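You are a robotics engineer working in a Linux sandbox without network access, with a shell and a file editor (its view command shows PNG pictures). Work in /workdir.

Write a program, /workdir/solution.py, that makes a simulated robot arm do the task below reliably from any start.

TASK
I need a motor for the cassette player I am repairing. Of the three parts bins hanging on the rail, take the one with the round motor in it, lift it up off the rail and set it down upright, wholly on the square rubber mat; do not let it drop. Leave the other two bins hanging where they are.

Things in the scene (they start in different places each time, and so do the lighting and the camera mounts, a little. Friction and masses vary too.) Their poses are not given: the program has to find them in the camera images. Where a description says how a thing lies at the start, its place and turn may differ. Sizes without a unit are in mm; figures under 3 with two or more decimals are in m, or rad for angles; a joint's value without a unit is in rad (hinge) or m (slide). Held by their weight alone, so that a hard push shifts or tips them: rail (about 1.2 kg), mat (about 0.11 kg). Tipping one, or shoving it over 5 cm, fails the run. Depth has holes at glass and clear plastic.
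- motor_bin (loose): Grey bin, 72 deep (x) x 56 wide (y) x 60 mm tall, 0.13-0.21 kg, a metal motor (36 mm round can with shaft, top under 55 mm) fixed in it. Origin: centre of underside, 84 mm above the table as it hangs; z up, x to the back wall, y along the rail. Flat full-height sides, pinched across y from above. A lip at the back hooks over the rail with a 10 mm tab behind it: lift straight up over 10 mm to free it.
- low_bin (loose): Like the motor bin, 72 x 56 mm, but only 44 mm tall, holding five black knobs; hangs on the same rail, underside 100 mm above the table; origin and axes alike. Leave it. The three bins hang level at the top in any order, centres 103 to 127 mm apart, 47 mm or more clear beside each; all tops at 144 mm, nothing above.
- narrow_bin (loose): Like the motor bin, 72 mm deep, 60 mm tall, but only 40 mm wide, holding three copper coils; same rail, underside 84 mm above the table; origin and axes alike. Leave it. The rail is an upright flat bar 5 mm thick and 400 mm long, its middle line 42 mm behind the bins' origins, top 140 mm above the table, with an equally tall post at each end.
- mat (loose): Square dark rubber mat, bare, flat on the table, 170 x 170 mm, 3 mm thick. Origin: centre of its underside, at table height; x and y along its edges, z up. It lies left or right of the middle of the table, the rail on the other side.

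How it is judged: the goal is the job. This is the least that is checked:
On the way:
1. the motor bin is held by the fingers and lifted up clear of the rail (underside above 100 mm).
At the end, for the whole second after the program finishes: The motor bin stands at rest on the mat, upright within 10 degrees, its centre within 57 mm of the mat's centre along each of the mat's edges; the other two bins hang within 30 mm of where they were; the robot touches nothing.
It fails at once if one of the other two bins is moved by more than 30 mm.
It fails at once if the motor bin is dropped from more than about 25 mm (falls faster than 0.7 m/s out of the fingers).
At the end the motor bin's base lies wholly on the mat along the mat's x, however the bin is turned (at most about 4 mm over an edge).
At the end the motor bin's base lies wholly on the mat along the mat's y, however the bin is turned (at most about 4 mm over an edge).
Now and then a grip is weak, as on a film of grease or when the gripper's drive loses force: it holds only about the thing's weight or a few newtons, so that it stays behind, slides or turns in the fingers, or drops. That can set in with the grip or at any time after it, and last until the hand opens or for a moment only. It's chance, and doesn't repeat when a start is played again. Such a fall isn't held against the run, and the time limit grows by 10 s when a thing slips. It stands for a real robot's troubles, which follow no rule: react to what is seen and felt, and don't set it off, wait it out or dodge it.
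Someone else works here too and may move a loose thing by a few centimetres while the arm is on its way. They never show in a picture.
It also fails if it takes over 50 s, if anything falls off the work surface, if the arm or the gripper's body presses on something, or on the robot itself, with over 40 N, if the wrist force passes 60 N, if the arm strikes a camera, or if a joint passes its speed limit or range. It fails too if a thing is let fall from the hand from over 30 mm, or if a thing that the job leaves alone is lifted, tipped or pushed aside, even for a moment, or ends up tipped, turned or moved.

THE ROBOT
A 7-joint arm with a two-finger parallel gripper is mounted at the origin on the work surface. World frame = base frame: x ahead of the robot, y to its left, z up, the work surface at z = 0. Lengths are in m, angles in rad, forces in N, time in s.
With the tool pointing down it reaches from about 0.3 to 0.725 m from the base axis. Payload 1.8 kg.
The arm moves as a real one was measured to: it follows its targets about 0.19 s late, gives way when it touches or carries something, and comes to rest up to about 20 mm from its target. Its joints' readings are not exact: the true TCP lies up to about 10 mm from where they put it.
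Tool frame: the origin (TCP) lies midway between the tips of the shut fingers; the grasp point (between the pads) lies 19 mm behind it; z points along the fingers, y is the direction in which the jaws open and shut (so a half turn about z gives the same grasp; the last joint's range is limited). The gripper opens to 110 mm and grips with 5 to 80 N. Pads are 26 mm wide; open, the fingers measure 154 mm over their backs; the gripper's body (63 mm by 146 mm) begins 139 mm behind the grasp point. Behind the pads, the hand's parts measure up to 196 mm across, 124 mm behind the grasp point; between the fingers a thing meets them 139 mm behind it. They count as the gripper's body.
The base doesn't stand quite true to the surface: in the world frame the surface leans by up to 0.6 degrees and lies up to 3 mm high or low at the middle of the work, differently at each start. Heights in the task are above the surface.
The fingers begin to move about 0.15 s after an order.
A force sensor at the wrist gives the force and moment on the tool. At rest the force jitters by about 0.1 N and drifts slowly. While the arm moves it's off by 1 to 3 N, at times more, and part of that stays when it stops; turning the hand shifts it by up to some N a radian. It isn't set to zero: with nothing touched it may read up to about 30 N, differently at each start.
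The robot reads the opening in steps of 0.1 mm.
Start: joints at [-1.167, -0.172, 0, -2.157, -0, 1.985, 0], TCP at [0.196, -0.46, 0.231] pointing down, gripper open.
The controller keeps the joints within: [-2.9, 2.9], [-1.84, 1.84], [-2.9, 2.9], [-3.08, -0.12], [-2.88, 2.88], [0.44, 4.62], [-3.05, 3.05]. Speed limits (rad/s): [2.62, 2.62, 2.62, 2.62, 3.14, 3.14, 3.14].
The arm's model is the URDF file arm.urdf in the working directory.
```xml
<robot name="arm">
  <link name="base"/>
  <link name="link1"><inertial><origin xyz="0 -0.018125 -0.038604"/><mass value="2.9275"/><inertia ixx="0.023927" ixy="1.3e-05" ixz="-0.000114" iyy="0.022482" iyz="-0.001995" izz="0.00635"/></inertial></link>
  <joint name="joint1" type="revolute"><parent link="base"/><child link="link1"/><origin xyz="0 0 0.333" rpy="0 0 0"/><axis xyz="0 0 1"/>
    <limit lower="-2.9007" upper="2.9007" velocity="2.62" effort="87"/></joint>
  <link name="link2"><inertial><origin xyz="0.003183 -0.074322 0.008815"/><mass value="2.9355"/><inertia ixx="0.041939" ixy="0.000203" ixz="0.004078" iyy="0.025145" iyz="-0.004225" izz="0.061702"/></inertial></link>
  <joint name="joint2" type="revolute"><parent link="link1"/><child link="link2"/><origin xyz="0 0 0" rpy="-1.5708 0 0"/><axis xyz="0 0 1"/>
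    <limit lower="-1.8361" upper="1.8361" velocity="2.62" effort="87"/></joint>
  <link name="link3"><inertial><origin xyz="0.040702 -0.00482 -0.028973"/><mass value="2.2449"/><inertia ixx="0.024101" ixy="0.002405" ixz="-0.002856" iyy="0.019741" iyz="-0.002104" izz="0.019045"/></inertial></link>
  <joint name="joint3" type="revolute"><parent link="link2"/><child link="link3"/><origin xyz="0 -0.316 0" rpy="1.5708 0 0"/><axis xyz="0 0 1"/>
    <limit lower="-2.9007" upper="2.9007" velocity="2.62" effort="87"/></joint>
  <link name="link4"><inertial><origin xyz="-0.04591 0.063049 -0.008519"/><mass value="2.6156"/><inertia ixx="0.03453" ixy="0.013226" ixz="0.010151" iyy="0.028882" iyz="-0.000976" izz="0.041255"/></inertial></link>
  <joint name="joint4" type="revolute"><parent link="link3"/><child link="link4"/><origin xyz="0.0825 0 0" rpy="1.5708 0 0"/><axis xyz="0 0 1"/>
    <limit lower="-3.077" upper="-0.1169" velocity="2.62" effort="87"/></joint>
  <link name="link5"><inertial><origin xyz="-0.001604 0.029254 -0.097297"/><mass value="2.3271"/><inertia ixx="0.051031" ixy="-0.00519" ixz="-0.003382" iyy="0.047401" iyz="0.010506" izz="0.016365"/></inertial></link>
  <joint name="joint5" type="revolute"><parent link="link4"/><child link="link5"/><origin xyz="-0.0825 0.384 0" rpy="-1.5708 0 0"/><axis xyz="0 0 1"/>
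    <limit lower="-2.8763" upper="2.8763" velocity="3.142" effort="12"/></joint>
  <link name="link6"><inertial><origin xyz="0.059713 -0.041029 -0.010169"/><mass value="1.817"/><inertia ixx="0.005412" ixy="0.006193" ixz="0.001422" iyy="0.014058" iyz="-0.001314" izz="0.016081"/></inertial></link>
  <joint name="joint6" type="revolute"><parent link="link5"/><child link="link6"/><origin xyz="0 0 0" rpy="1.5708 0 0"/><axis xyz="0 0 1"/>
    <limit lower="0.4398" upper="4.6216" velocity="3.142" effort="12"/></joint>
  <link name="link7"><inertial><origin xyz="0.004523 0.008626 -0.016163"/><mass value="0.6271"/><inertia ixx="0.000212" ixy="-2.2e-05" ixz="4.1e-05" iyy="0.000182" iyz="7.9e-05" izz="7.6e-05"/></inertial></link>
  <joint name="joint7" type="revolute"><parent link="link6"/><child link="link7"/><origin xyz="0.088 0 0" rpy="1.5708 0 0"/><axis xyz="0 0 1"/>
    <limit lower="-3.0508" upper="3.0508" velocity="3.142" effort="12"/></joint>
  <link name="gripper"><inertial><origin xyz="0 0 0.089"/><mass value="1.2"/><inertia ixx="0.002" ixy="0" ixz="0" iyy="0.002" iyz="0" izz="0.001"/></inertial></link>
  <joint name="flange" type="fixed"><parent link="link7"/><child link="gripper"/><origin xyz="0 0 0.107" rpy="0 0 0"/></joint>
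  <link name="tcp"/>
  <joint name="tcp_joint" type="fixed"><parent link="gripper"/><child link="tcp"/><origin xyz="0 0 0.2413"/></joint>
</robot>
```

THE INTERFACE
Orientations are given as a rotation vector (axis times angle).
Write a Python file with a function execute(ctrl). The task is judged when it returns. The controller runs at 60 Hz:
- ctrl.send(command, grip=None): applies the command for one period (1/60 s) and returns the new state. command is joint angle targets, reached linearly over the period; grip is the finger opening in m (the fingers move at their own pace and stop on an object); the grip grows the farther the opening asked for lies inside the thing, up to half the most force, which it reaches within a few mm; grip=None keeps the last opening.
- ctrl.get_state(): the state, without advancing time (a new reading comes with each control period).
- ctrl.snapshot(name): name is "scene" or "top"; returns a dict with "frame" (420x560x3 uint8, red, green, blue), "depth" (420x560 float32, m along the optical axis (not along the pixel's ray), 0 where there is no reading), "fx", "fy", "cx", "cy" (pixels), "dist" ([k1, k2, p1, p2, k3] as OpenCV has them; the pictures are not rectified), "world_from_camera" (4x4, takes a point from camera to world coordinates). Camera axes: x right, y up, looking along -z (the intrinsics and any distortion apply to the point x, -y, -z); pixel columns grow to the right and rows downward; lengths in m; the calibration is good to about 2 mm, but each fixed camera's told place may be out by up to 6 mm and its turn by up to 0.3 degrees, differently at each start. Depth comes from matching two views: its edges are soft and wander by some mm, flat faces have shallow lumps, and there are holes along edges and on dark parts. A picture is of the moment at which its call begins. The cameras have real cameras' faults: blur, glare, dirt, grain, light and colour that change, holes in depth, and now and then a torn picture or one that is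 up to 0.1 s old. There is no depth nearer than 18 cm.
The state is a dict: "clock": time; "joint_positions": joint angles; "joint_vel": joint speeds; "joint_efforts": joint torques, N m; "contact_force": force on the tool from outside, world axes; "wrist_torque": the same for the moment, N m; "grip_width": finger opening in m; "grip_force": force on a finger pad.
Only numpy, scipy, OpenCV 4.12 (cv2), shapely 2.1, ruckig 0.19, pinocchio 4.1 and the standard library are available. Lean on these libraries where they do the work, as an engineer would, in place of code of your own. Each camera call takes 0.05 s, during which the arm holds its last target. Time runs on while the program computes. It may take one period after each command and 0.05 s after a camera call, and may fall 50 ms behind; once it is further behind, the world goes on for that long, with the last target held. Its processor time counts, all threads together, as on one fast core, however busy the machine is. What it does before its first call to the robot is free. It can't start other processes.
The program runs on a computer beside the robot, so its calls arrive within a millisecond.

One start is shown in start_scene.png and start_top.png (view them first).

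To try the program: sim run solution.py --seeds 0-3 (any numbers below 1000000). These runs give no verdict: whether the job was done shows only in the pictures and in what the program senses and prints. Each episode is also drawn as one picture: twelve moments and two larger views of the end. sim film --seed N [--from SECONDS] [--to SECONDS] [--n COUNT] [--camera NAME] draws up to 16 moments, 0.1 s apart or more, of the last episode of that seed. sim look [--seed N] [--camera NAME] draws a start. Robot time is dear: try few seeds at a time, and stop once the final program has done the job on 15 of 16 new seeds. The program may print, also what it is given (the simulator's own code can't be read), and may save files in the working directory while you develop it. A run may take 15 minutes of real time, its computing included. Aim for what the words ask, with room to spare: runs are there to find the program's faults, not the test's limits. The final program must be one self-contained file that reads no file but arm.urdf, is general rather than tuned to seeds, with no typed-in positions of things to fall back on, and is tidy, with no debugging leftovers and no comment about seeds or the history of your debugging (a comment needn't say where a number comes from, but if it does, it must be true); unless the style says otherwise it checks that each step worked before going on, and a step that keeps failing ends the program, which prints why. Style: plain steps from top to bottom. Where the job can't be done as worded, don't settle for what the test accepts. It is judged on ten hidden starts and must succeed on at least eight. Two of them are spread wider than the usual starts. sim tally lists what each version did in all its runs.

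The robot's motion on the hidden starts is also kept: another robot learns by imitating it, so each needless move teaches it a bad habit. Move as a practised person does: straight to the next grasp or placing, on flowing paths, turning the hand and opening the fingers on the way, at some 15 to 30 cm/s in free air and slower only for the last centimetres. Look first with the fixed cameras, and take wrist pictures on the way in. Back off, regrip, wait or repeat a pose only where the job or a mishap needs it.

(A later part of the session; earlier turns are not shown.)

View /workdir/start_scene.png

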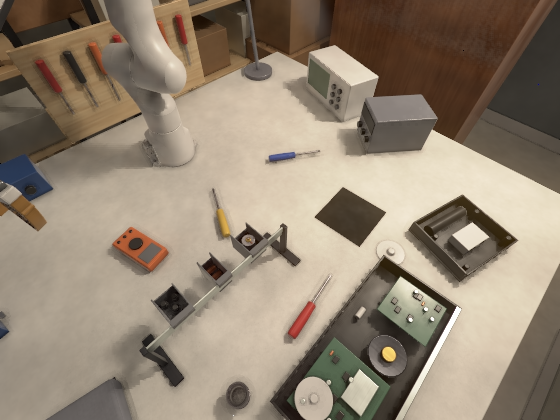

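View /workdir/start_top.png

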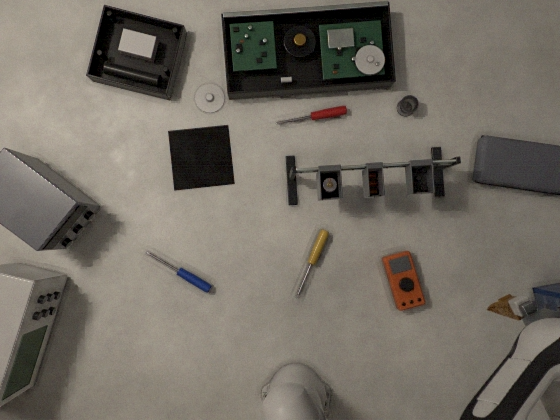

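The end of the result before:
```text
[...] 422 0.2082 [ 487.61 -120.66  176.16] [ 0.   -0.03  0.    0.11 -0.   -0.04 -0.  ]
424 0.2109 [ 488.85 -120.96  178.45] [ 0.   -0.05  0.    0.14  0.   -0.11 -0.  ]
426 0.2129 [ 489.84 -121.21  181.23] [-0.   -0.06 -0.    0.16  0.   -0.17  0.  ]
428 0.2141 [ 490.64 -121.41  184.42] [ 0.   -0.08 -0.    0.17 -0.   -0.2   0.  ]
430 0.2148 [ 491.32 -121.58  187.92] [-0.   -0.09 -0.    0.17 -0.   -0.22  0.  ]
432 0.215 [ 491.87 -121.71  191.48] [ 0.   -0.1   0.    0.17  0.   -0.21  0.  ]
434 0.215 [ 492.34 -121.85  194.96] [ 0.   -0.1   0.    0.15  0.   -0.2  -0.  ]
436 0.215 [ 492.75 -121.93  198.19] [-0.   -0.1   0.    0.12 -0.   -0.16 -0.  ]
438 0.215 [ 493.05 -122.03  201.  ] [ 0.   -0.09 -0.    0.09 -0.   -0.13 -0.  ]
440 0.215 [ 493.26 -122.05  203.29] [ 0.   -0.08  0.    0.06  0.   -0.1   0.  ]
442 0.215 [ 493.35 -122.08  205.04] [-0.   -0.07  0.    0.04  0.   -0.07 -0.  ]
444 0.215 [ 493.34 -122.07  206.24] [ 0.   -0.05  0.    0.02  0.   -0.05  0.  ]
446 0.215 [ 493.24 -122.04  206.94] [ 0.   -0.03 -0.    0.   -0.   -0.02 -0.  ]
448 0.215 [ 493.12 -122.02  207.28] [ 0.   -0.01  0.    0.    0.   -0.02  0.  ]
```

```bash
cd /workdir; cat > part1.py <<'E'
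"""Take the bin with the motor off the rail and stand it on the rubber mat.

Things are located in the bench frame: the world frame with heights counted from the surface.
A hand pose is (x, y, z, yaw, pitch) of the TCP; pitch turns the hand about its jaw axis.
"""
from collections import deque, namedtuple
from functools import lru_cache

import cv2
import numpy as np
import pinocchio as pin
from scipy.ndimage import gaussian_filter1d
from scipy.spatial import cKDTree

cv2.setNumThreads(1)

DT = 1 / 60
CAMERAS = ("top", "scene")

BIN_DEPTH, BIN_WIDTH, BIN_HEIGHT = 0.072, 0.056, 0.060
NARROW_WIDTH = 0.040
RACK_TOP = 0.144            # top of the hanging bins
RAIL_BEHIND = 0.042         # from a bin's origin to the rail's middle line
RAIL_LENGTH = 0.400
MAT_SIZE, MAT_THICKNESS = 0.170, 0.003

# A finger is a wedge: distances from its tip, and its thickness there.
FINGER_PROFILE = ([0, 0.02, 0.04, 0.06, 0.08, 0.12], [0.003, 0.013, 0.022, 0.029, 0.035, 0.038])

Rack = namedtuple("Rack", "centre yaw bins widths support")
Mat = namedtuple("Mat", "centre yaw")


class Failure(Exception):
    """A step that cannot be made to work."""


def turn2(angle):
    return np.array([[np.cos(angle), -np.sin(angle)], [np.sin(angle), np.cos(angle)]])


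def turn3(axis, angle):
    return pin.exp3(angle * np.eye(3)["xyz".index(axis)])


def wrap(angle):
    return (angle + np.pi) % (2 * np.pi) - np.pi


# ---------------------------------------------------------------- cameras

@lru_cache(None)
def pixel_rays(fx, fy, cx, cy, dist, shape):
    matrix = np.array([[fx, 0, cx], [0, fy, cy], [0, 0, 1]])
    pixels = np.dstack(np.meshgrid(np.arange(shape[1]), np.arange(shape[0]))).astype(np.float32)
    flat = cv2.undistortPoints(pixels.reshape(-1, 1, 2), matrix, np.array(dist)).reshape(*shape, 2)
    return np.dstack([flat[..., 0], -flat[..., 1], -np.ones(shape, np.float32)])


class View:
    """One picture, with its depth as points; `correction` maps the camera's world to the bench."""

    def __init__(self, shot, correction):
        self.shot = shot
        self.pose = correction @ shot["world_from_camera"]
        self.eye = self.pose[:3, 3]
        depth = shot["depth"]
        rays = pixel_rays(shot["fx"], shot["fy"], shot["cx"], shot["cy"], tuple(shot["dist"]), depth.shape)
        cloud = cv2.transform(rays * depth[..., None], self.pose[:3])
        self.cloud = cloud
        self.height = np.where(depth > 0, cloud[..., 2], 0)
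        self.points = cloud[(self.height > 0.012) & (cloud[..., 0] > 0.12)]

    def sample(self, image, points, outside=0):
        """The image's values where a grid of bench points appears."""
        shot = self.shot
        local = cv2.transform(points.astype(np.float32), np.linalg.inv(self.pose)[:3])
        x, y = -local[..., 0] / local[..., 2], local[..., 1] / local[..., 2]
        k1, k2 = map(float, shot["dist"][:2])
        r2 = x * x + y * y
        scale = 1 + r2 * (k1 + k2 * r2)
        u, v = shot["fx"] * x * scale + shot["cx"], shot["fy"] * y * scale + shot["cy"]
        return cv2.remap(image, np.float32(u), np.float32(v), cv2.INTER_LINEAR, borderValue=outside)

    def grey(self):
        return cv2.cvtColor(self.shot["frame"], cv2.COLOR_RGB2GRAY).astype(np.float32)


def levelling(shot):
    """The correction that puts the surface, as this camera sees it, at height zero."""
    p = View(shot, np.eye(4)).cloud[::4, ::4].reshape(-1, 3)
    p = p[(abs(p[:, 2]) < 0.025) & (p[:, 0] > 0.2) & (np.hypot(p[:, 0], p[:, 1]) < 0.85)]
    for tolerance in (0.010, 0.006, 0.005, 0.005):
        basis = np.c_[p[:, :2], np.ones(len(p))]
        plane = np.linalg.lstsq(basis, p[:, 2], rcond=None)[0]
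        p = p[abs(p[:, 2] - basis @ plane) < tolerance]
    correction = np.eye(4)
    correction[2, [0, 1, 3]] = -plane
    return correction


# ---------------------------------------------------------------- the rail and its bins

def rack_points(views):
    p = np.vstack([view.points for view in views])
    p = p[(p[:, 2] > RACK_TOP - 0.046) & (p[:, 2] < RACK_TOP + 0.010)]
    return p[np.hypot(p[:, 0], p[:, 1]) < 0.95]


def search_rail(points, yaws):
    """Rough centre and yaw of a long bar with nothing behind it and a broken row in front."""
    cell = 0.005
    length = (round(RAIL_LENGTH / cell) + 1, 1)
    candidates = []
    for yaw in yaws:
        index = np.round(points[:, :2] @ turn2(yaw) / cell).astype(int)
        corner = index.min(0) - 20
        index -= corner
        grid = np.zeros(index.max(0) + 20, np.float32)
        grid[index[:, 0], index[:, 1]] = 1
        line = cv2.blur(grid, length)
        bar = cv2.blur(cv2.dilate(grid, np.ones((3, 1))), length)
        band = cv2.blur(line, (1, 9))
        score = bar + 0.3 * line - 2 * np.roll(band, -8, 0) - 2 * abs(np.roll(band, 8, 0) - 0.42)
        best = np.unravel_index(score.argmax(), score.shape)
        candidates.append((score[best], turn2(yaw) @ (best + corner) * cell, yaw))
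    return max(candidates, key=lambda c: c[0])[1:]


def fit_rack(points, centre, yaw):
    """Fit the rail's line, then the three bins along it. None if they are not all seen."""
    for spread in (0.008, 0.006, 0.004, 0.004, 0.004):
        x, y = ((points[:, :2] - centre) @ turn2(yaw)).T
        on_bar = (abs(x) < 0.02) & (abs(y) < RAIL_LENGTH / 2 + 0.02) & (points[:, 2] > RACK_TOP - 0.03)
        if on_bar.sum() < 60:
            return None
        x, y = x[on_bar], y[on_bar]
        slope, shift = np.polyfit(y, x, 1, w=np.exp(-0.25 * (x / spread) ** 2))
        centre, yaw = centre + turn2(yaw) @ [shift, 0], yaw - np.arctan(slope)

    x, y = ((points[:, :2] - centre) @ turn2(yaw)).T
    reach = 230
    counts = np.histogram(1000 * y[abs(x + RAIL_BEHIND + 0.003) < 0.027], np.arange(-reach, reach + 2) - 0.5)[0]
    counts = np.sqrt(gaussian_filter1d(counts.astype(float), 1.2))
    away = abs(np.arange(-45, 46)) / 1000
    sizes, scores = (BIN_WIDTH, NARROW_WIDTH), []
    for width in sizes:
        # Points fill the bin, crowd on its side walls and are absent beside it.
        walls = np.exp(-0.5 * ((away - width / 2 + 0.0015) / 0.002) ** 2)
        pattern = walls + 1.0 * (away < width / 2) - 1.5 * (abs(away - width / 2 - 0.010) < 0.0075)
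        scores.append(np.convolve(counts, pattern / np.linalg.norm(pattern), "same"))
    scores, found = np.array(scores), []
    for _ in range(3):
        size, at = np.unravel_index(scores.argmax(), scores.shape)
        found.append(((at - reach) / 1000, sizes[size], scores[size, at]))
        scores[:, max(at - 47, 0):at + 48] = 0
    along, widths, support = np.array(sorted(found)).T
    if support.min() < 2.5:
        return None
    bins = centre + np.c_[np.full(3, -RAIL_BEHIND), along] @ turn2(yaw).T
    return Rack(centre, yaw, bins, widths, support)


def which_motor(views, rack):
    """Index of the wide bin whose middle is a high, bright disc. None if no bin stands out."""
    top, points = views[0], rack_points(views)
    x, y = np.meshgrid(*[np.arange(-0.024, 0.025, 0.002)] * 2)
    radius = np.hypot(x, y)
    scores = []
    for centre, width in zip(rack.bins, rack.widths):
        grid = np.dstack([x + centre[0], y + centre[1], np.full_like(x, RACK_TOP - 0.012)])
        light = np.log(top.sample(top.grey(), grid) + 10)
        contrast = np.median(light[radius < 0.014]) - np.percentile(light[abs(radius - 0.022) < 0.003], 30)
        heights = points[np.linalg.norm(points[:, :2] - centre, axis=1) < 0.013, 2]
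        rise = np.median(heights) - (RACK_TOP - 0.020) if len(heights) > 10 else 0
        scores.append(np.clip(contrast / 0.4, 0, 2) + np.clip(rise / 0.006, -1.5, 1.5) + (width == BIN_WIDTH))
        DBG and print('   cue', round(contrast,2), round(rise*1e3,1), width, round(scores[-1],2))
    second, first = np.argsort(scores)[1:]
    return first if scores[first] - scores[second] > 0.8 else None


# ---------------------------------------------------------------- the mat

def find_mat(views, around, reach):
    """The flat dark square within `reach` of a point. Hidden parts count neither way."""
    cell = 0.0046
    half = round(reach / cell)
    steps = np.arange(-half, half + 1) * cell
    x, y = np.meshgrid(around[0] + steps, around[1] + steps)
    grid = np.dstack([x, y, np.full_like(x, MAT_THICKNESS)])
    votes, voters = np.zeros(x.shape), np.zeros(x.shape)
    for view in views:
        covered = cv2.dilate(np.uint8(cv2.blur(abs(view.height), (3, 3)) > 0.014), np.ones((5, 5)))
        flat = view.sample(covered, grid, outside=1) == 0
        if flat.mean() > 0.2:
            grey = view.sample(view.grey(), grid)
            votes += flat * np.clip((0.55 - grey / np.percentile(grey[flat], 75)) / 0.2, -1, 1)
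            voters += flat
    dark = np.float32(votes / np.maximum(voters, 1))

    inner = round(MAT_SIZE / cell)
    outer = inner + 8
    candidates = []
    for degrees in range(-45, 45, 4):
        warp = cv2.getRotationMatrix2D((half, half), degrees, 1)
        turned = cv2.warpAffine(dark, warp, dark.shape)
        inside, whole = (cv2.boxFilter(turned, -1, (n, n), normalize=False) for n in (inner, outer))
        _, score, _, at = cv2.minMaxLoc(inside / inner ** 2 - 0.5 * (whole - inside) / (outer ** 2 - inner ** 2))
        centre = around + (cv2.invertAffineTransform(warp) @ [*at, 1] - half) * cell
        candidates.append((score, Mat(centre, np.radians(degrees))))
    score, mat = max(candidates, key=lambda c: c[0])
    DBG and print('   mat', round(score,2), mat)
    return mat if score > 0.7 else None


# ---------------------------------------------------------------- fitting shapes to depth

def box_surface(low, high, step=0.0025):
    """Rows of (point, outward normal) on a box."""
    ticks = [np.linspace(a, b, max(2, round((b - a) / step) + 1)) for a, b in zip(low, high)]
    faces = []
    for axis in range(3):
        for sign, level in ((-1, low[axis]), (1, high[axis])):
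            p = np.stack(np.meshgrid(*ticks[:axis], [level], *ticks[axis + 1:]), -1).reshape(-1, 3)
            faces.append(np.c_[p, np.tile(sign * np.eye(3)[axis], (len(p), 1))])
    return np.vstack(faces)


def hand_surface(opening):
    """The fingers and the lower part of the gripper's body, in the tool frame."""
    finger = box_surface([-0.013, 0, -0.12], [0.013, 0.03, 0])
    finger[:, 1] = opening / 2 + finger[:, 1] / 0.03 * np.interp(-finger[:, 2], *FINGER_PROFILE)
    body = box_surface([-0.026, -0.073, -0.21], [0.026, 0.073, -0.158])
    return np.vstack([finger, finger * [1, -1, 1, 1, -1, 1], body[body[:, 5] == 0]])


def fit_surface(surface, rotation, origin, clouds, eyes, rounds=14):
    """Shift a surface onto the points each camera has of it. Returns its origin and the share that fit."""
    points, normals = surface[:, :3] @ rotation.T, surface[:, 3:] @ rotation.T
    trees = [cKDTree(points[normals @ (eye - origin) > 0], balanced_tree=False) for eye in eyes]
    stride = 1 + sum(map(len, clouds)) // 500
    shift = np.zeros(3)
    for spread in np.geomspace(0.012, 0.003, rounds):
        local = [cloud[::stride] - origin - shift for cloud in clouds]
        gaps = np.vstack([p - tree.data[tree.query(p)[1]] for p, tree in zip(local, trees)])
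        size = np.linalg.norm(gaps, axis=1) + 1e-9
        direction = gaps / size[:, None]
        weighted = direction.T / (1 + (size / spread) ** 2) ** 2
        shift += np.linalg.solve(weighted @ direction + np.eye(3), weighted @ size - shift)
    return origin + shift, np.mean(size < 0.004)


def find_hand(views, rotation, expected, opening):
    """Where the cameras see the TCP. None if the hand does not show well."""
    clouds = []
    for view in views:
        x, y, z = ((view.points - np.float32(expected)) @ np.float32(rotation)).T
        parts = (abs(z + 0.058) < 0.066) | (abs(z + 0.178) < 0.020)
        clouds.append(view.points[parts & (abs(x) < 0.05) & (abs(y) < 0.11)])
    if sum(map(len, clouds)) < 150:
        return None
    seen, share = fit_surface(hand_surface(opening), rotation, expected, clouds, [v.eye for v in views])
    DBG and print('   hand', ((seen-expected)*1e3).round(1), share.round(2), list(map(len,clouds)))
    return seen if share > 0.55 and np.linalg.norm(seen - expected) < 0.028 else None

DBG = True
E
cat > t1.py <<'E'
from part1 import *
import pickle,time,hover
np.set_printoptions(precision=4,suppress=True,linewidth=170)
for i in range(8):
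  d=pickle.load(open(f'data/s{i}.pkl','rb'))
  for k in (0,3):
    t=time.process_time()
    V=[View(d[c][k],levelling(d[c][k])) for c in CAMERAS];P=rack_points(V)
    r=fit_rack(P,*search_rail(P,np.radians(np.arange(-90,91,3))))
    rs=[fit_rack(rack_points([v]),r.centre,r.yaw) for v in V]
    print(i,np.degrees([r.yaw]+[x.yaw for x in rs]).round(1),((rs[0].bins-rs[1].bins)@turn2(r.yaw)*1e3).T.round(1).tolist(),[x.support.round(1).tolist() for x in rs],rs[0].widths,rs[1].widths)
    if k==0:print(which_motor(V,rs[0]));find_mat(V,np.array([.5,0]),.6);print(time.process_time()-t)
for n in('18','-39'):
    S,log,snaps=pickle.load(open(f'data/h{n}.pkl','rb'))
    for st,sc,tp in snaps:
        t=time.process_time()
        V=[View(tp,levelling(S['top'])),View(sc,levelling(S['scene']))];T=hover.fk(st['joint_positions']);t1=time.process_time()
        find_hand(V,T.rotation,T.translation,st['grip_width']);t2=time.process_time();P=rack_points(V)
        r=fit_rack(P,*search_rail(P,np.radians(int(n)+np.arange(-12,13,3))));print(r.bins.ravel(),r.yaw,r.support,t1-t,t2-t1,time.process_time()-t2)
E
OMP_NUM_THREADS=1 OPENBLAS_NUM_THREADS=1 python3 t1.py
```

```text
0 [-22.4 -22.4 -22.3] [[1.7, 2.0, 2.2], [8.1, 4.1, 6.1]] [[14.1, 9.7, 13.5], [9.5, 7.8, 9.6]] [0.056 0.056 0.056] [0.056 0.056 0.056]
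   cue -0.04 -16.9 0.056 -0.5
   cue -0.06 -15.2 0.056 -0.5
   cue 1.31 5.2 0.056 3.86
2
   mat 1.37 Mat(centre=array([ 0.6215, -0.2154]), yaw=np.float64(0.19198621771937624))
0.12650706
0 [-22.1 -22.3 -22.1] [[0.5, 1.1, 1.6], [8.2, 6.2, 4.2]] [[14.6, 10.2, 13.5], [10.0, 8.0, 9.3]] [0.056 0.056 0.056] [0.056 0.056 0.056]
1 [18.1 18.1 17.9] [[-7.4, -7.8, -8.2], [9.9, 4.9, 9.9]] [[13.1, 9.7, 13.9], [15.5, 10.8, 11.8]] [0.056 0.056 0.056] [0.056 0.04  0.056]
   cue 0.35 -14.5 0.056 0.36
   cue -0.05 -17.3 0.056 -0.5
   cue 1.52 3.5 0.056 3.58
2
   mat 1.29 Mat(centre=array([0.6141, 0.2496]), yaw=np.float64(0.2617993877991494))
0.09037062000000007
1 [18.2 17.4 18.1] [[-8.2, -6.9, -5.5], [8.5, -2.5, 10.5]] [[13.8, 9.2, 14.0], [15.2, 11.0, 11.6]] [0.056 0.056 0.056] [0.056 0.056 0.056]
2 [-21.8 -21.9 -21.8] [[1.8, 2.1, 2.3], [-2.9, 2.1, 2.1]] [[5.8, 13.9, 14.3], [5.9, 8.1, 7.1]] [0.04  0.056 0.056] [0.056 0.056 0.056]
   cue -0.08 -18.5 0.04 -1.5
   cue 2.14 5.4 0.056 3.9
   cue 0.42 -16.9 0.056 0.55
1
   mat 1.36 Mat(centre=array([ 0.5829, -0.2591]), yaw=np.float64(-0.017453292519943295))
0.08722512999999998
2 [-21.8 -22.2 -21.8] [[-0.1, 0.8, 1.6], [-6.7, 4.3, 3.3]] [[5.6, 14.1, 13.3], [6.3, 8.1, 7.9]] [0.04  0.056 0.056] [0.056 0.056 0.056]
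3 [10.9 10.5 11.1] [[-7.2, -6.1, -5.0], [-1.6, -0.6, -11.6]] [[12.9, 13.3, 9.7], [12.2, 12.9, 9.4]] [0.056 0.056 0.056] [0.056 0.056 0.056]
   cue 0.28 -15.4 0.056 0.2
   cue 2.07 2.3 0.056 3.38
   cue -0.23 -13.8 0.056 -0.5
1
   mat 1.38 Mat(centre=array([0.5654, 0.1195]), yaw=np.float64(-0.29670597283903605))
0.09122662999999998
3 [10.9 10.7 10.9] [[-6.8, -6.3, -5.7], [-1.8, -1.8, -12.8]] [[12.9, 14.3, 9.4], [12.3, 13.0, 9.1]] [0.056 0.056 0.056] [0.056 0.056 0.056]
4 [-11.1 -11.2 -11.2] [[-3.4, -3.3, -3.2], [1.0, -4.0, 0.0]] [[11.8, 8.0, 12.9], [11.2, 8.5, 9.5]] [0.056 0.04  0.056] [0.056 0.056 0.056]
   cue 0.26 -15.5 0.056 0.14
   cue -0.4 -19.9 0.04 -1.5
   cue 1.62 3.9 0.056 3.65
2
   mat 1.36 Mat(centre=array([ 0.6348, -0.2955]), yaw=np.float64(-0.22689280275926285))
0.08708101999999995
4 [-11.  -11.2 -11.3] [[-3.8, -4.0, -4.2], [0.9, 0.9, -0.1]] [[12.7, 7.9, 14.3], [10.3, 9.4, 10.2]] [0.056 0.056 0.056] [0.056 0.056 0.056]
5 [7.5 7.2 7.4] [[-8.4, -8.1, -7.7], [4.2, 2.2, -2.9]] [[11.8, 14.1, 9.4], [10.8, 11.1, 9.1]] [0.056 0.056 0.04 ] [0.056 0.056 0.056]
   cue 1.4 5.2 0.056 3.87
   cue 0.24 -16.9 0.056 0.1
   cue -0.29 -20.2 0.04 -1.5
0
   mat 1.38 Mat(centre=array([0.5332, 0.1893]), yaw=np.float64(-0.3665191429188092))
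0.09266664000000002
5 [7.5 7.2 7.4] [[-8.2, -7.8, -7.4], [4.2, 3.2, -6.8]] [[13.1, 13.9, 10.8], [12.1, 10.6, 9.6]] [0.056 0.056 0.056] [0.056 0.056 0.056]
6 [17.9 17.7 18.6] [[-4.0, -2.4, -0.6], [-4.4, 2.6, 1.6]] [[7.9, 13.4, 14.1], [11.2, 9.7, 8.4]] [0.04  0.056 0.056] [0.056 0.056 0.056]
   cue 0.13 -21.6 0.04 -1.18
   cue 0.22 -15.3 0.056 0.06
   cue 1.97 3.4 0.056 3.57
2
   mat 1.34 Mat(centre=array([ 0.5142, -0.2631]), yaw=np.float64(-0.15707963267948966))
0.08967336999999986
6 [18.1 17.9 19. ] [[-3.6, -1.7, 0.7], [-4.2, 0.8, -1.2]] [[7.7, 14.3, 13.4], [11.1, 10.7, 8.8]] [0.04  0.056 0.056] [0.056 0.056 0.056]
7 [-38.6 -38.6 -38.7] [[-1.1, -1.2, -1.3], [-4.0, -5.0, -3.0]] [[14.5, 14.2, 8.2], [13.0, 12.5, 7.3]] [0.056 0.056 0.04 ] [0.056 0.056 0.04 ]
   cue 0.33 -14.0 0.056 0.33
   cue 2.24 5.0 0.056 3.83
   cue -0.09 -23.3 0.04 -1.5
1
   mat 1.42 Mat(centre=array([0.583 , 0.2413]), yaw=np.float64(0.2617993877991494))
0.08932508000000006
7 [-38.5 -38.1 -38.6] [[-0.2, -1.3, -2.3], [-4.4, -3.4, -2.4]] [[14.4, 14.2, 7.8], [12.6, 12.8, 6.4]] [0.056 0.056 0.04 ] [0.056 0.056 0.04 ]
   hand [-3.3 -0.3 -0.3] 0.88 [276, 588]
[0.639  0.1647 0.6086 0.26   0.5718 0.3753] 0.30924555810141896 [13.1571 17.1356 12.1818] 0.012923620000000025 0.00865402000000004 0.008843869999999976
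   hand [-4.3  0.3  0.5] 0.86 [337, 493]
[0.639  0.1636 0.6092 0.2611 0.5739 0.3769] 0.2961675831884194 [13.6864 17.52    8.3676] 0.010946700000000087 0.008734939999999858 0.008849500000000177
   hand [-3.8  0.  -0.7] 0.84 [327, 519]
[0.6403 0.1653 0.6102 0.2607 0.5783 0.3618] 0.3053575581440816 [13.4205 16.9663  8.6424] 0.010434910000000075 0.008520520000000031 0.008498519999999843
   hand [-4.   0.5  0.7] 0.88 [299, 523]
[0.6405 0.1655 0.6106 0.2609 0.5744 0.3764] 0.303711315480134 [12.8207 17.2549  8.1318] 0.010311120000000118 0.007277470000000008 0.008718439999999994
   hand [-4.1  0.1  0.8] 0.89 [362, 637]
[0.64   0.1632 0.6098 0.2596 0.5734 0.376 ] 0.30345545873138413 [12.0293 17.1968 13.463 ] 0.010566950000000075 0.008314869999999974 0.008691989999999983
   hand [-3.9  2.9 -0.8] 0.92 [110, 2030]
[ 0.3579 -0.2786  0.427  -0.1918  0.4993 -0.1011] -0.6726534851237486 [15.1843 12.2109  7.0732] 0.009857479999999974 0.007422240000000135 0.010212120000000047
   hand [-4.3  3.3 -1. ] 0.93 [83, 1764]
[ 0.3579 -0.2788  0.4274 -0.191   0.4994 -0.1001] -0.669633966432112 [16.1404 11.1846  6.8162] 0.01038622999999994 0.007828889999999866 0.010329409999999983
   hand [-4.1  3.   0.6] 0.92 [130, 1805]
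[ 0.358  -0.2788  0.4277 -0.1911  0.4998 -0.1003] -0.671172889983056 [17.9596 12.4804  6.3287] 0.010295180000000181 0.008104159999999805 0.010516280000000044
   hand [-4.2  3.2  0.1] 0.92 [121, 1602]
[ 0.3579 -0.2787  0.4275 -0.191   0.499  -0.1009] -0.6712091969787489 [17.3028 12.4538  7.2564] 0.010028960000000087 0.0075489399999999485 0.01058340999999996
   hand [-4.2  2.6 -0.2] 0.91 [128, 2245]
[ 0.3581 -0.2789  0.4278 -0.1912  0.4993 -0.1012] -0.6714482733126578 [12.5496 11.945   7.7406] 0.010144200000000048 0.0078079300000000185 0.010343769999999974
```

```bash
cd /workdir; cat > t2.py <<'E'
from part1 import *
import pickle
rows=[]
def draw(V,r):
    out=[]
    for v in V:
        P=rack_points([v]);L=(P[:,:2]-r.centre)@turn2(r.yaw);im=np.zeros((280,920,3),np.uint8)
        col=cv2.applyColorMap(np.clip((P[:,2]-.06)/.1*255,0,255).astype(np.uint8),cv2.COLORMAP_TURBO)[:,0]
        for l,cc in zip(L,col):cv2.circle(im,(int(460+l[1]*2000),int(30-l[0]*2000)),1,cc.tolist(),-1)
        h=gaussian_filter1d(np.histogram(1000*L[abs(L[:,0]+.045)<.027,1],np.arange(-230,232)-.5)[0]*1.,1.2)
        cv2.polylines(im,[np.int32(np.c_[np.arange(461)*2,275-h*1.5])],False,(255,255,255));out.append(im)
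    rows.append(np.hstack(out))
S,log,snaps=pickle.load(open(f'data/h18.pkl','rb'))
V=[View(S[c],levelling(S[c])) for c in CAMERAS];P=rack_points(V);r=fit_rack(P,*search_rail(P,np.radians(np.arange(-90,91,3))));draw(V,r)
for st,sc,tp in snaps: draw([View(tp,levelling(S['top'])),View(sc,levelling(S['scene']))],r)
cv2.imwrite('a.png',np.vstack(rows))
E
python3 t2.py
```

View /workdir/a.png

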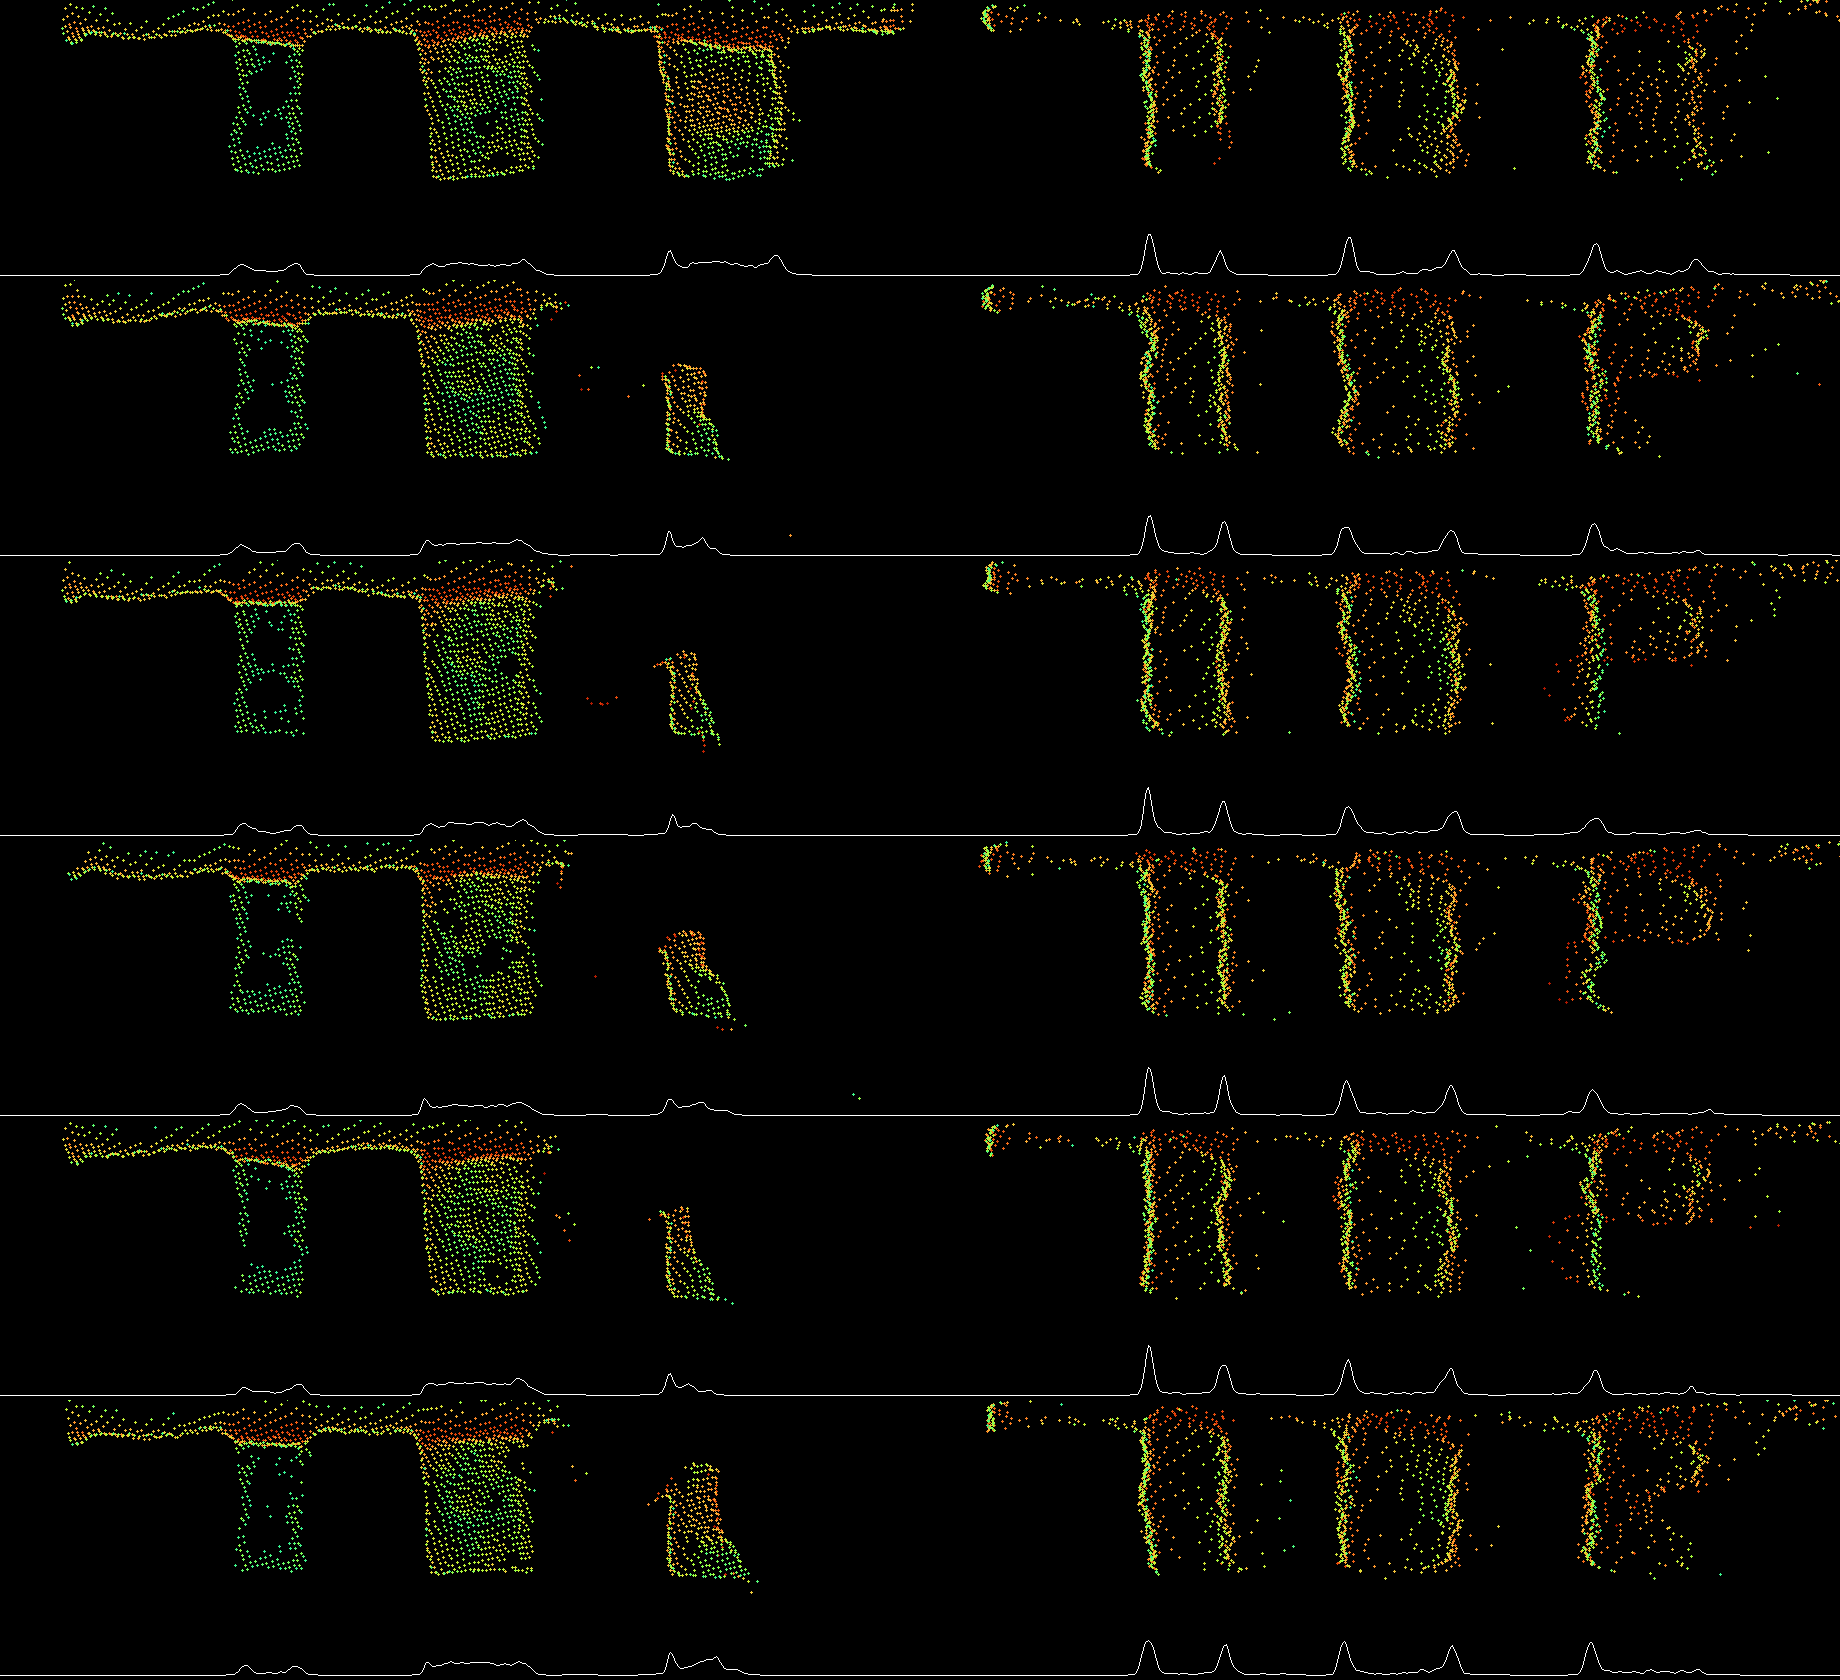

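```bash
cd /workdir; python3 - <<'E'
s=open('part1.py').read()
a=s.index("    counts = np.sqrt(gauss");b=s.index("    bins = centre + np.c_")
s=s[:a]+'''    counts = gaussian_filter1d(counts.astype(float), 1.2)
    away = abs(np.arange(-45, 46)) / 1000
    score = {}
    for width in (BIN_WIDTH, NARROW_WIDTH):
        # Points fill the bin, crowd on its side walls and are absent beside it.
        out = away - width / 2
        walls = np.exp(-0.5 * ((out + 0.0015) / 0.0025) ** 2)
        score[width] = np.convolve(counts, 2 * walls + (out < -0.0005) - (abs(out - 0.009) < 0.0055), "same")
    left, spans = score[BIN_WIDTH].copy(), []
    for _ in range(3):
        at = left.argmax()
        spans.append(np.arange(max(at - 15, 0), min(at + 16, len(left))))
        left[max(at - 55, 0):at + 56] = 0
    spans.sort(key=min)
    if widths is None:
        narrowness = [score[NARROW_WIDTH][s].max() / (score[BIN_WIDTH][s].max() + 1) for s in spans]
        widths = np.where(np.arange(3) == np.argmax(narrowness), NARROW_WIDTH, BIN_WIDTH)
    support = np.array([score[w][s].max() for w, s in zip(widths, spans)])
    if support.min() < 100:
        return None
    along = [(s[score[w][s].argmax()] - reach) / 1000 for w, s in zip(widths, spans)]
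'''+s[b:]
s=s.replace("def fit_rack(points, centre, yaw):","def fit_rack(points, centre, yaw, widths=None):").replace("RACK_TOP + 0.010","RACK_TOP + 0.003")
open('part1.py','w').write(s)
E
OMP_NUM_THREADS=1 OPENBLAS_NUM_THREADS=1 python3 t1.py | grep -v -e cue -e mat -e hand | awk 'length>30' | cut -c1-170
```

```text
0 [-22.4 -22.4 -22.3] [[1.6, 1.9, 2.2], [8.1, 6.1, 6.1]] [[512.6, 384.1, 768.1], [372.3, 382.3, 415.7]] [0.056 0.04  0.056] [0.056 0.04  0.056]
0 [-22.1 -22.3 -22.1] [[0.5, 1.1, 1.6], [7.2, 4.2, 4.2]] [[564.8, 438.9, 742.8], [384.4, 392.8, 385.4]] [0.056 0.04  0.056] [0.056 0.04  0.056]
1 [18.  18.1 17.9] [[-7.4, -7.8, -8.2], [9.9, 11.9, 10.9]] [[626.4, 427.6, 552.1], [772.9, 663.3, 730.0]] [0.056 0.04  0.056] [0.056 0.04  0.056]
1 [18.2 17.4 18.1] [[-8.2, -6.8, -5.5], [9.5, 10.5, 11.5]] [[644.6, 414.4, 542.7], [776.3, 669.9, 719.3]] [0.056 0.04  0.056] [0.056 0.04  0.056]
2 [-21.8 -21.9 -21.8] [[1.8, 2.0, 2.2], [-0.9, 2.1, 1.1]] [[125.6, 541.9, 630.1], [160.6, 293.6, 320.1]] [0.04  0.056 0.056] [0.04  0.056 0.056]
2 [-21.8 -22.2 -21.8] [[-0.1, 0.8, 1.6], [3.3, 4.3, 1.3]] [[129.2, 534.0, 560.7], [192.0, 276.2, 328.2]] [0.04  0.056 0.056] [0.04  0.056 0.056]
3 [10.9 10.5 11.1] [[-7.1, -6.1, -4.9], [0.4, -1.6, -0.6]] [[744.5, 674.6, 401.8], [440.0, 535.4, 508.1]] [0.056 0.056 0.04 ] [0.056 0.056 0.04 ]
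3 [10.9 10.7 10.9] [[-6.8, -6.3, -5.7], [-1.8, -0.8, -0.8]] [[657.3, 700.4, 402.2], [449.2, 558.8, 484.0]] [0.056 0.056 0.04 ] [0.056 0.056 0.04 ]
4 [-11.1 -11.2 -11.2] [[-3.4, -3.3, -3.3], [4.0, 1.0, 0.0]] [[369.0, 292.4, 579.5], [515.9, 507.1, 542.6]] [0.056 0.04  0.056] [0.056 0.04  0.056]
4 [-11.  -11.2 -11.3] [[-3.8, -4.0, -4.2], [3.9, -0.1, -0.1]] [[420.4, 287.9, 610.4], [481.4, 531.1, 559.8]] [0.056 0.04  0.056] [0.056 0.04  0.056]
5 [7.5 7.2 7.4] [[-8.5, -8.1, -7.7], [3.1, 3.1, 5.1]] [[687.1, 687.0, 393.7], [346.6, 472.8, 506.6]] [0.056 0.056 0.04 ] [0.056 0.056 0.04 ]
5 [7.5 7.2 7.4] [[-8.2, -7.8, -7.4], [4.1, 4.1, 4.1]] [[797.2, 678.7, 398.3], [416.9, 404.7, 492.7]] [0.056 0.056 0.04 ] [0.056 0.056 0.04 ]
6 [17.9 17.7 18.6] [[-4.0, -2.3, -0.4], [-0.4, 1.6, -0.3]] [[223.4, 506.6, 712.8], [667.1, 626.5, 453.2]] [0.04  0.056 0.056] [0.04  0.056 0.056]
6 [18.1 17.9 19.1] [[-3.6, -1.4, 1.1], [3.9, -0.1, -1.1]] [[207.7, 556.6, 649.6], [696.7, 668.4, 492.9]] [0.04  0.056 0.056] [0.04  0.056 0.056]
7 [-38.6 -38.6 -38.7] [[-1.1, -1.2, -1.3], [-3.0, -4.0, -2.0]] [[750.0, 607.7, 236.6], [687.2, 531.1, 213.2]] [0.056 0.056 0.04 ] [0.056 0.056 0.04 ]
7 [-38.5 -38.1 -38.6] [[-0.2, -1.3, -2.3], [-4.4, -3.4, -3.4]] [[719.5, 612.8, 226.2], [650.1, 537.5, 169.7]] [0.056 0.056 0.04 ] [0.056 0.056 0.04 ]
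[0.6409 0.159  0.6086 0.26   0.5715 0.3762] 0.30926669569515747 [ 869.7341 1167.3284  713.3009] 0.026592800000000194 0.010527479999999922 0.010634000000000032
[0.6407 0.1578 0.6092 0.2611 0.5736 0.3778] 0.2960974165298398 [ 853.2025 1122.8438  504.6303] 0.017396520000000137 0.011117440000000034 0.009593479999999932
[0.6421 0.1596 0.6102 0.2607 0.5735 0.3771] 0.30543755877800777 [ 911.1329 1152.2414  542.8699] 0.01300840999999986 0.009793720000000228 0.00927832999999989
[0.6426 0.1588 0.6107 0.2609 0.5742 0.3774] 0.3033558922957276 [ 877.1559 1165.4831  539.6957] 0.013843689999999853 0.008429759999999842 0.009174070000000256
[0.6412 0.1594 0.6098 0.2596 0.573  0.3769] 0.30386289237533165 [ 724.3225 1127.2789  821.4637] 0.012293639999999773 0.00991218000000016 0.009396750000000065
[ 0.3579 -0.2786  0.427  -0.1918  0.4993 -0.1011] -0.6726347619055947 [1081.1951  517.8072  187.5292] 0.012505669999999913 0.008957450000000033 0.010161110000000306
[ 0.3579 -0.2788  0.4274 -0.191   0.4994 -0.1001] -0.6696110408221867 [1173.0444  428.6079  202.4051] 0.013472539999999977 0.0102450700000003 0.010245609999999683
[ 0.358  -0.2788  0.4277 -0.1911  0.4992 -0.1011] -0.6711187669149339 [1399.8019  532.3847  181.1407] 0.013630430000000082 0.011730889999999938 0.009881389999999879
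[ 0.3579 -0.2787  0.4275 -0.191   0.4997 -0.1002] -0.6710940300171307 [1250.0077  514.4816  211.1953] 0.014764360000000032 0.00866555999999985 0.00943695
[ 0.3581 -0.2789  0.4278 -0.1912  0.4993 -0.1012] -0.6714334503549695 [832.6525 511.6912 221.5724] 0.012380240000000153 0.009122929999999752 0.009736179999999983
```

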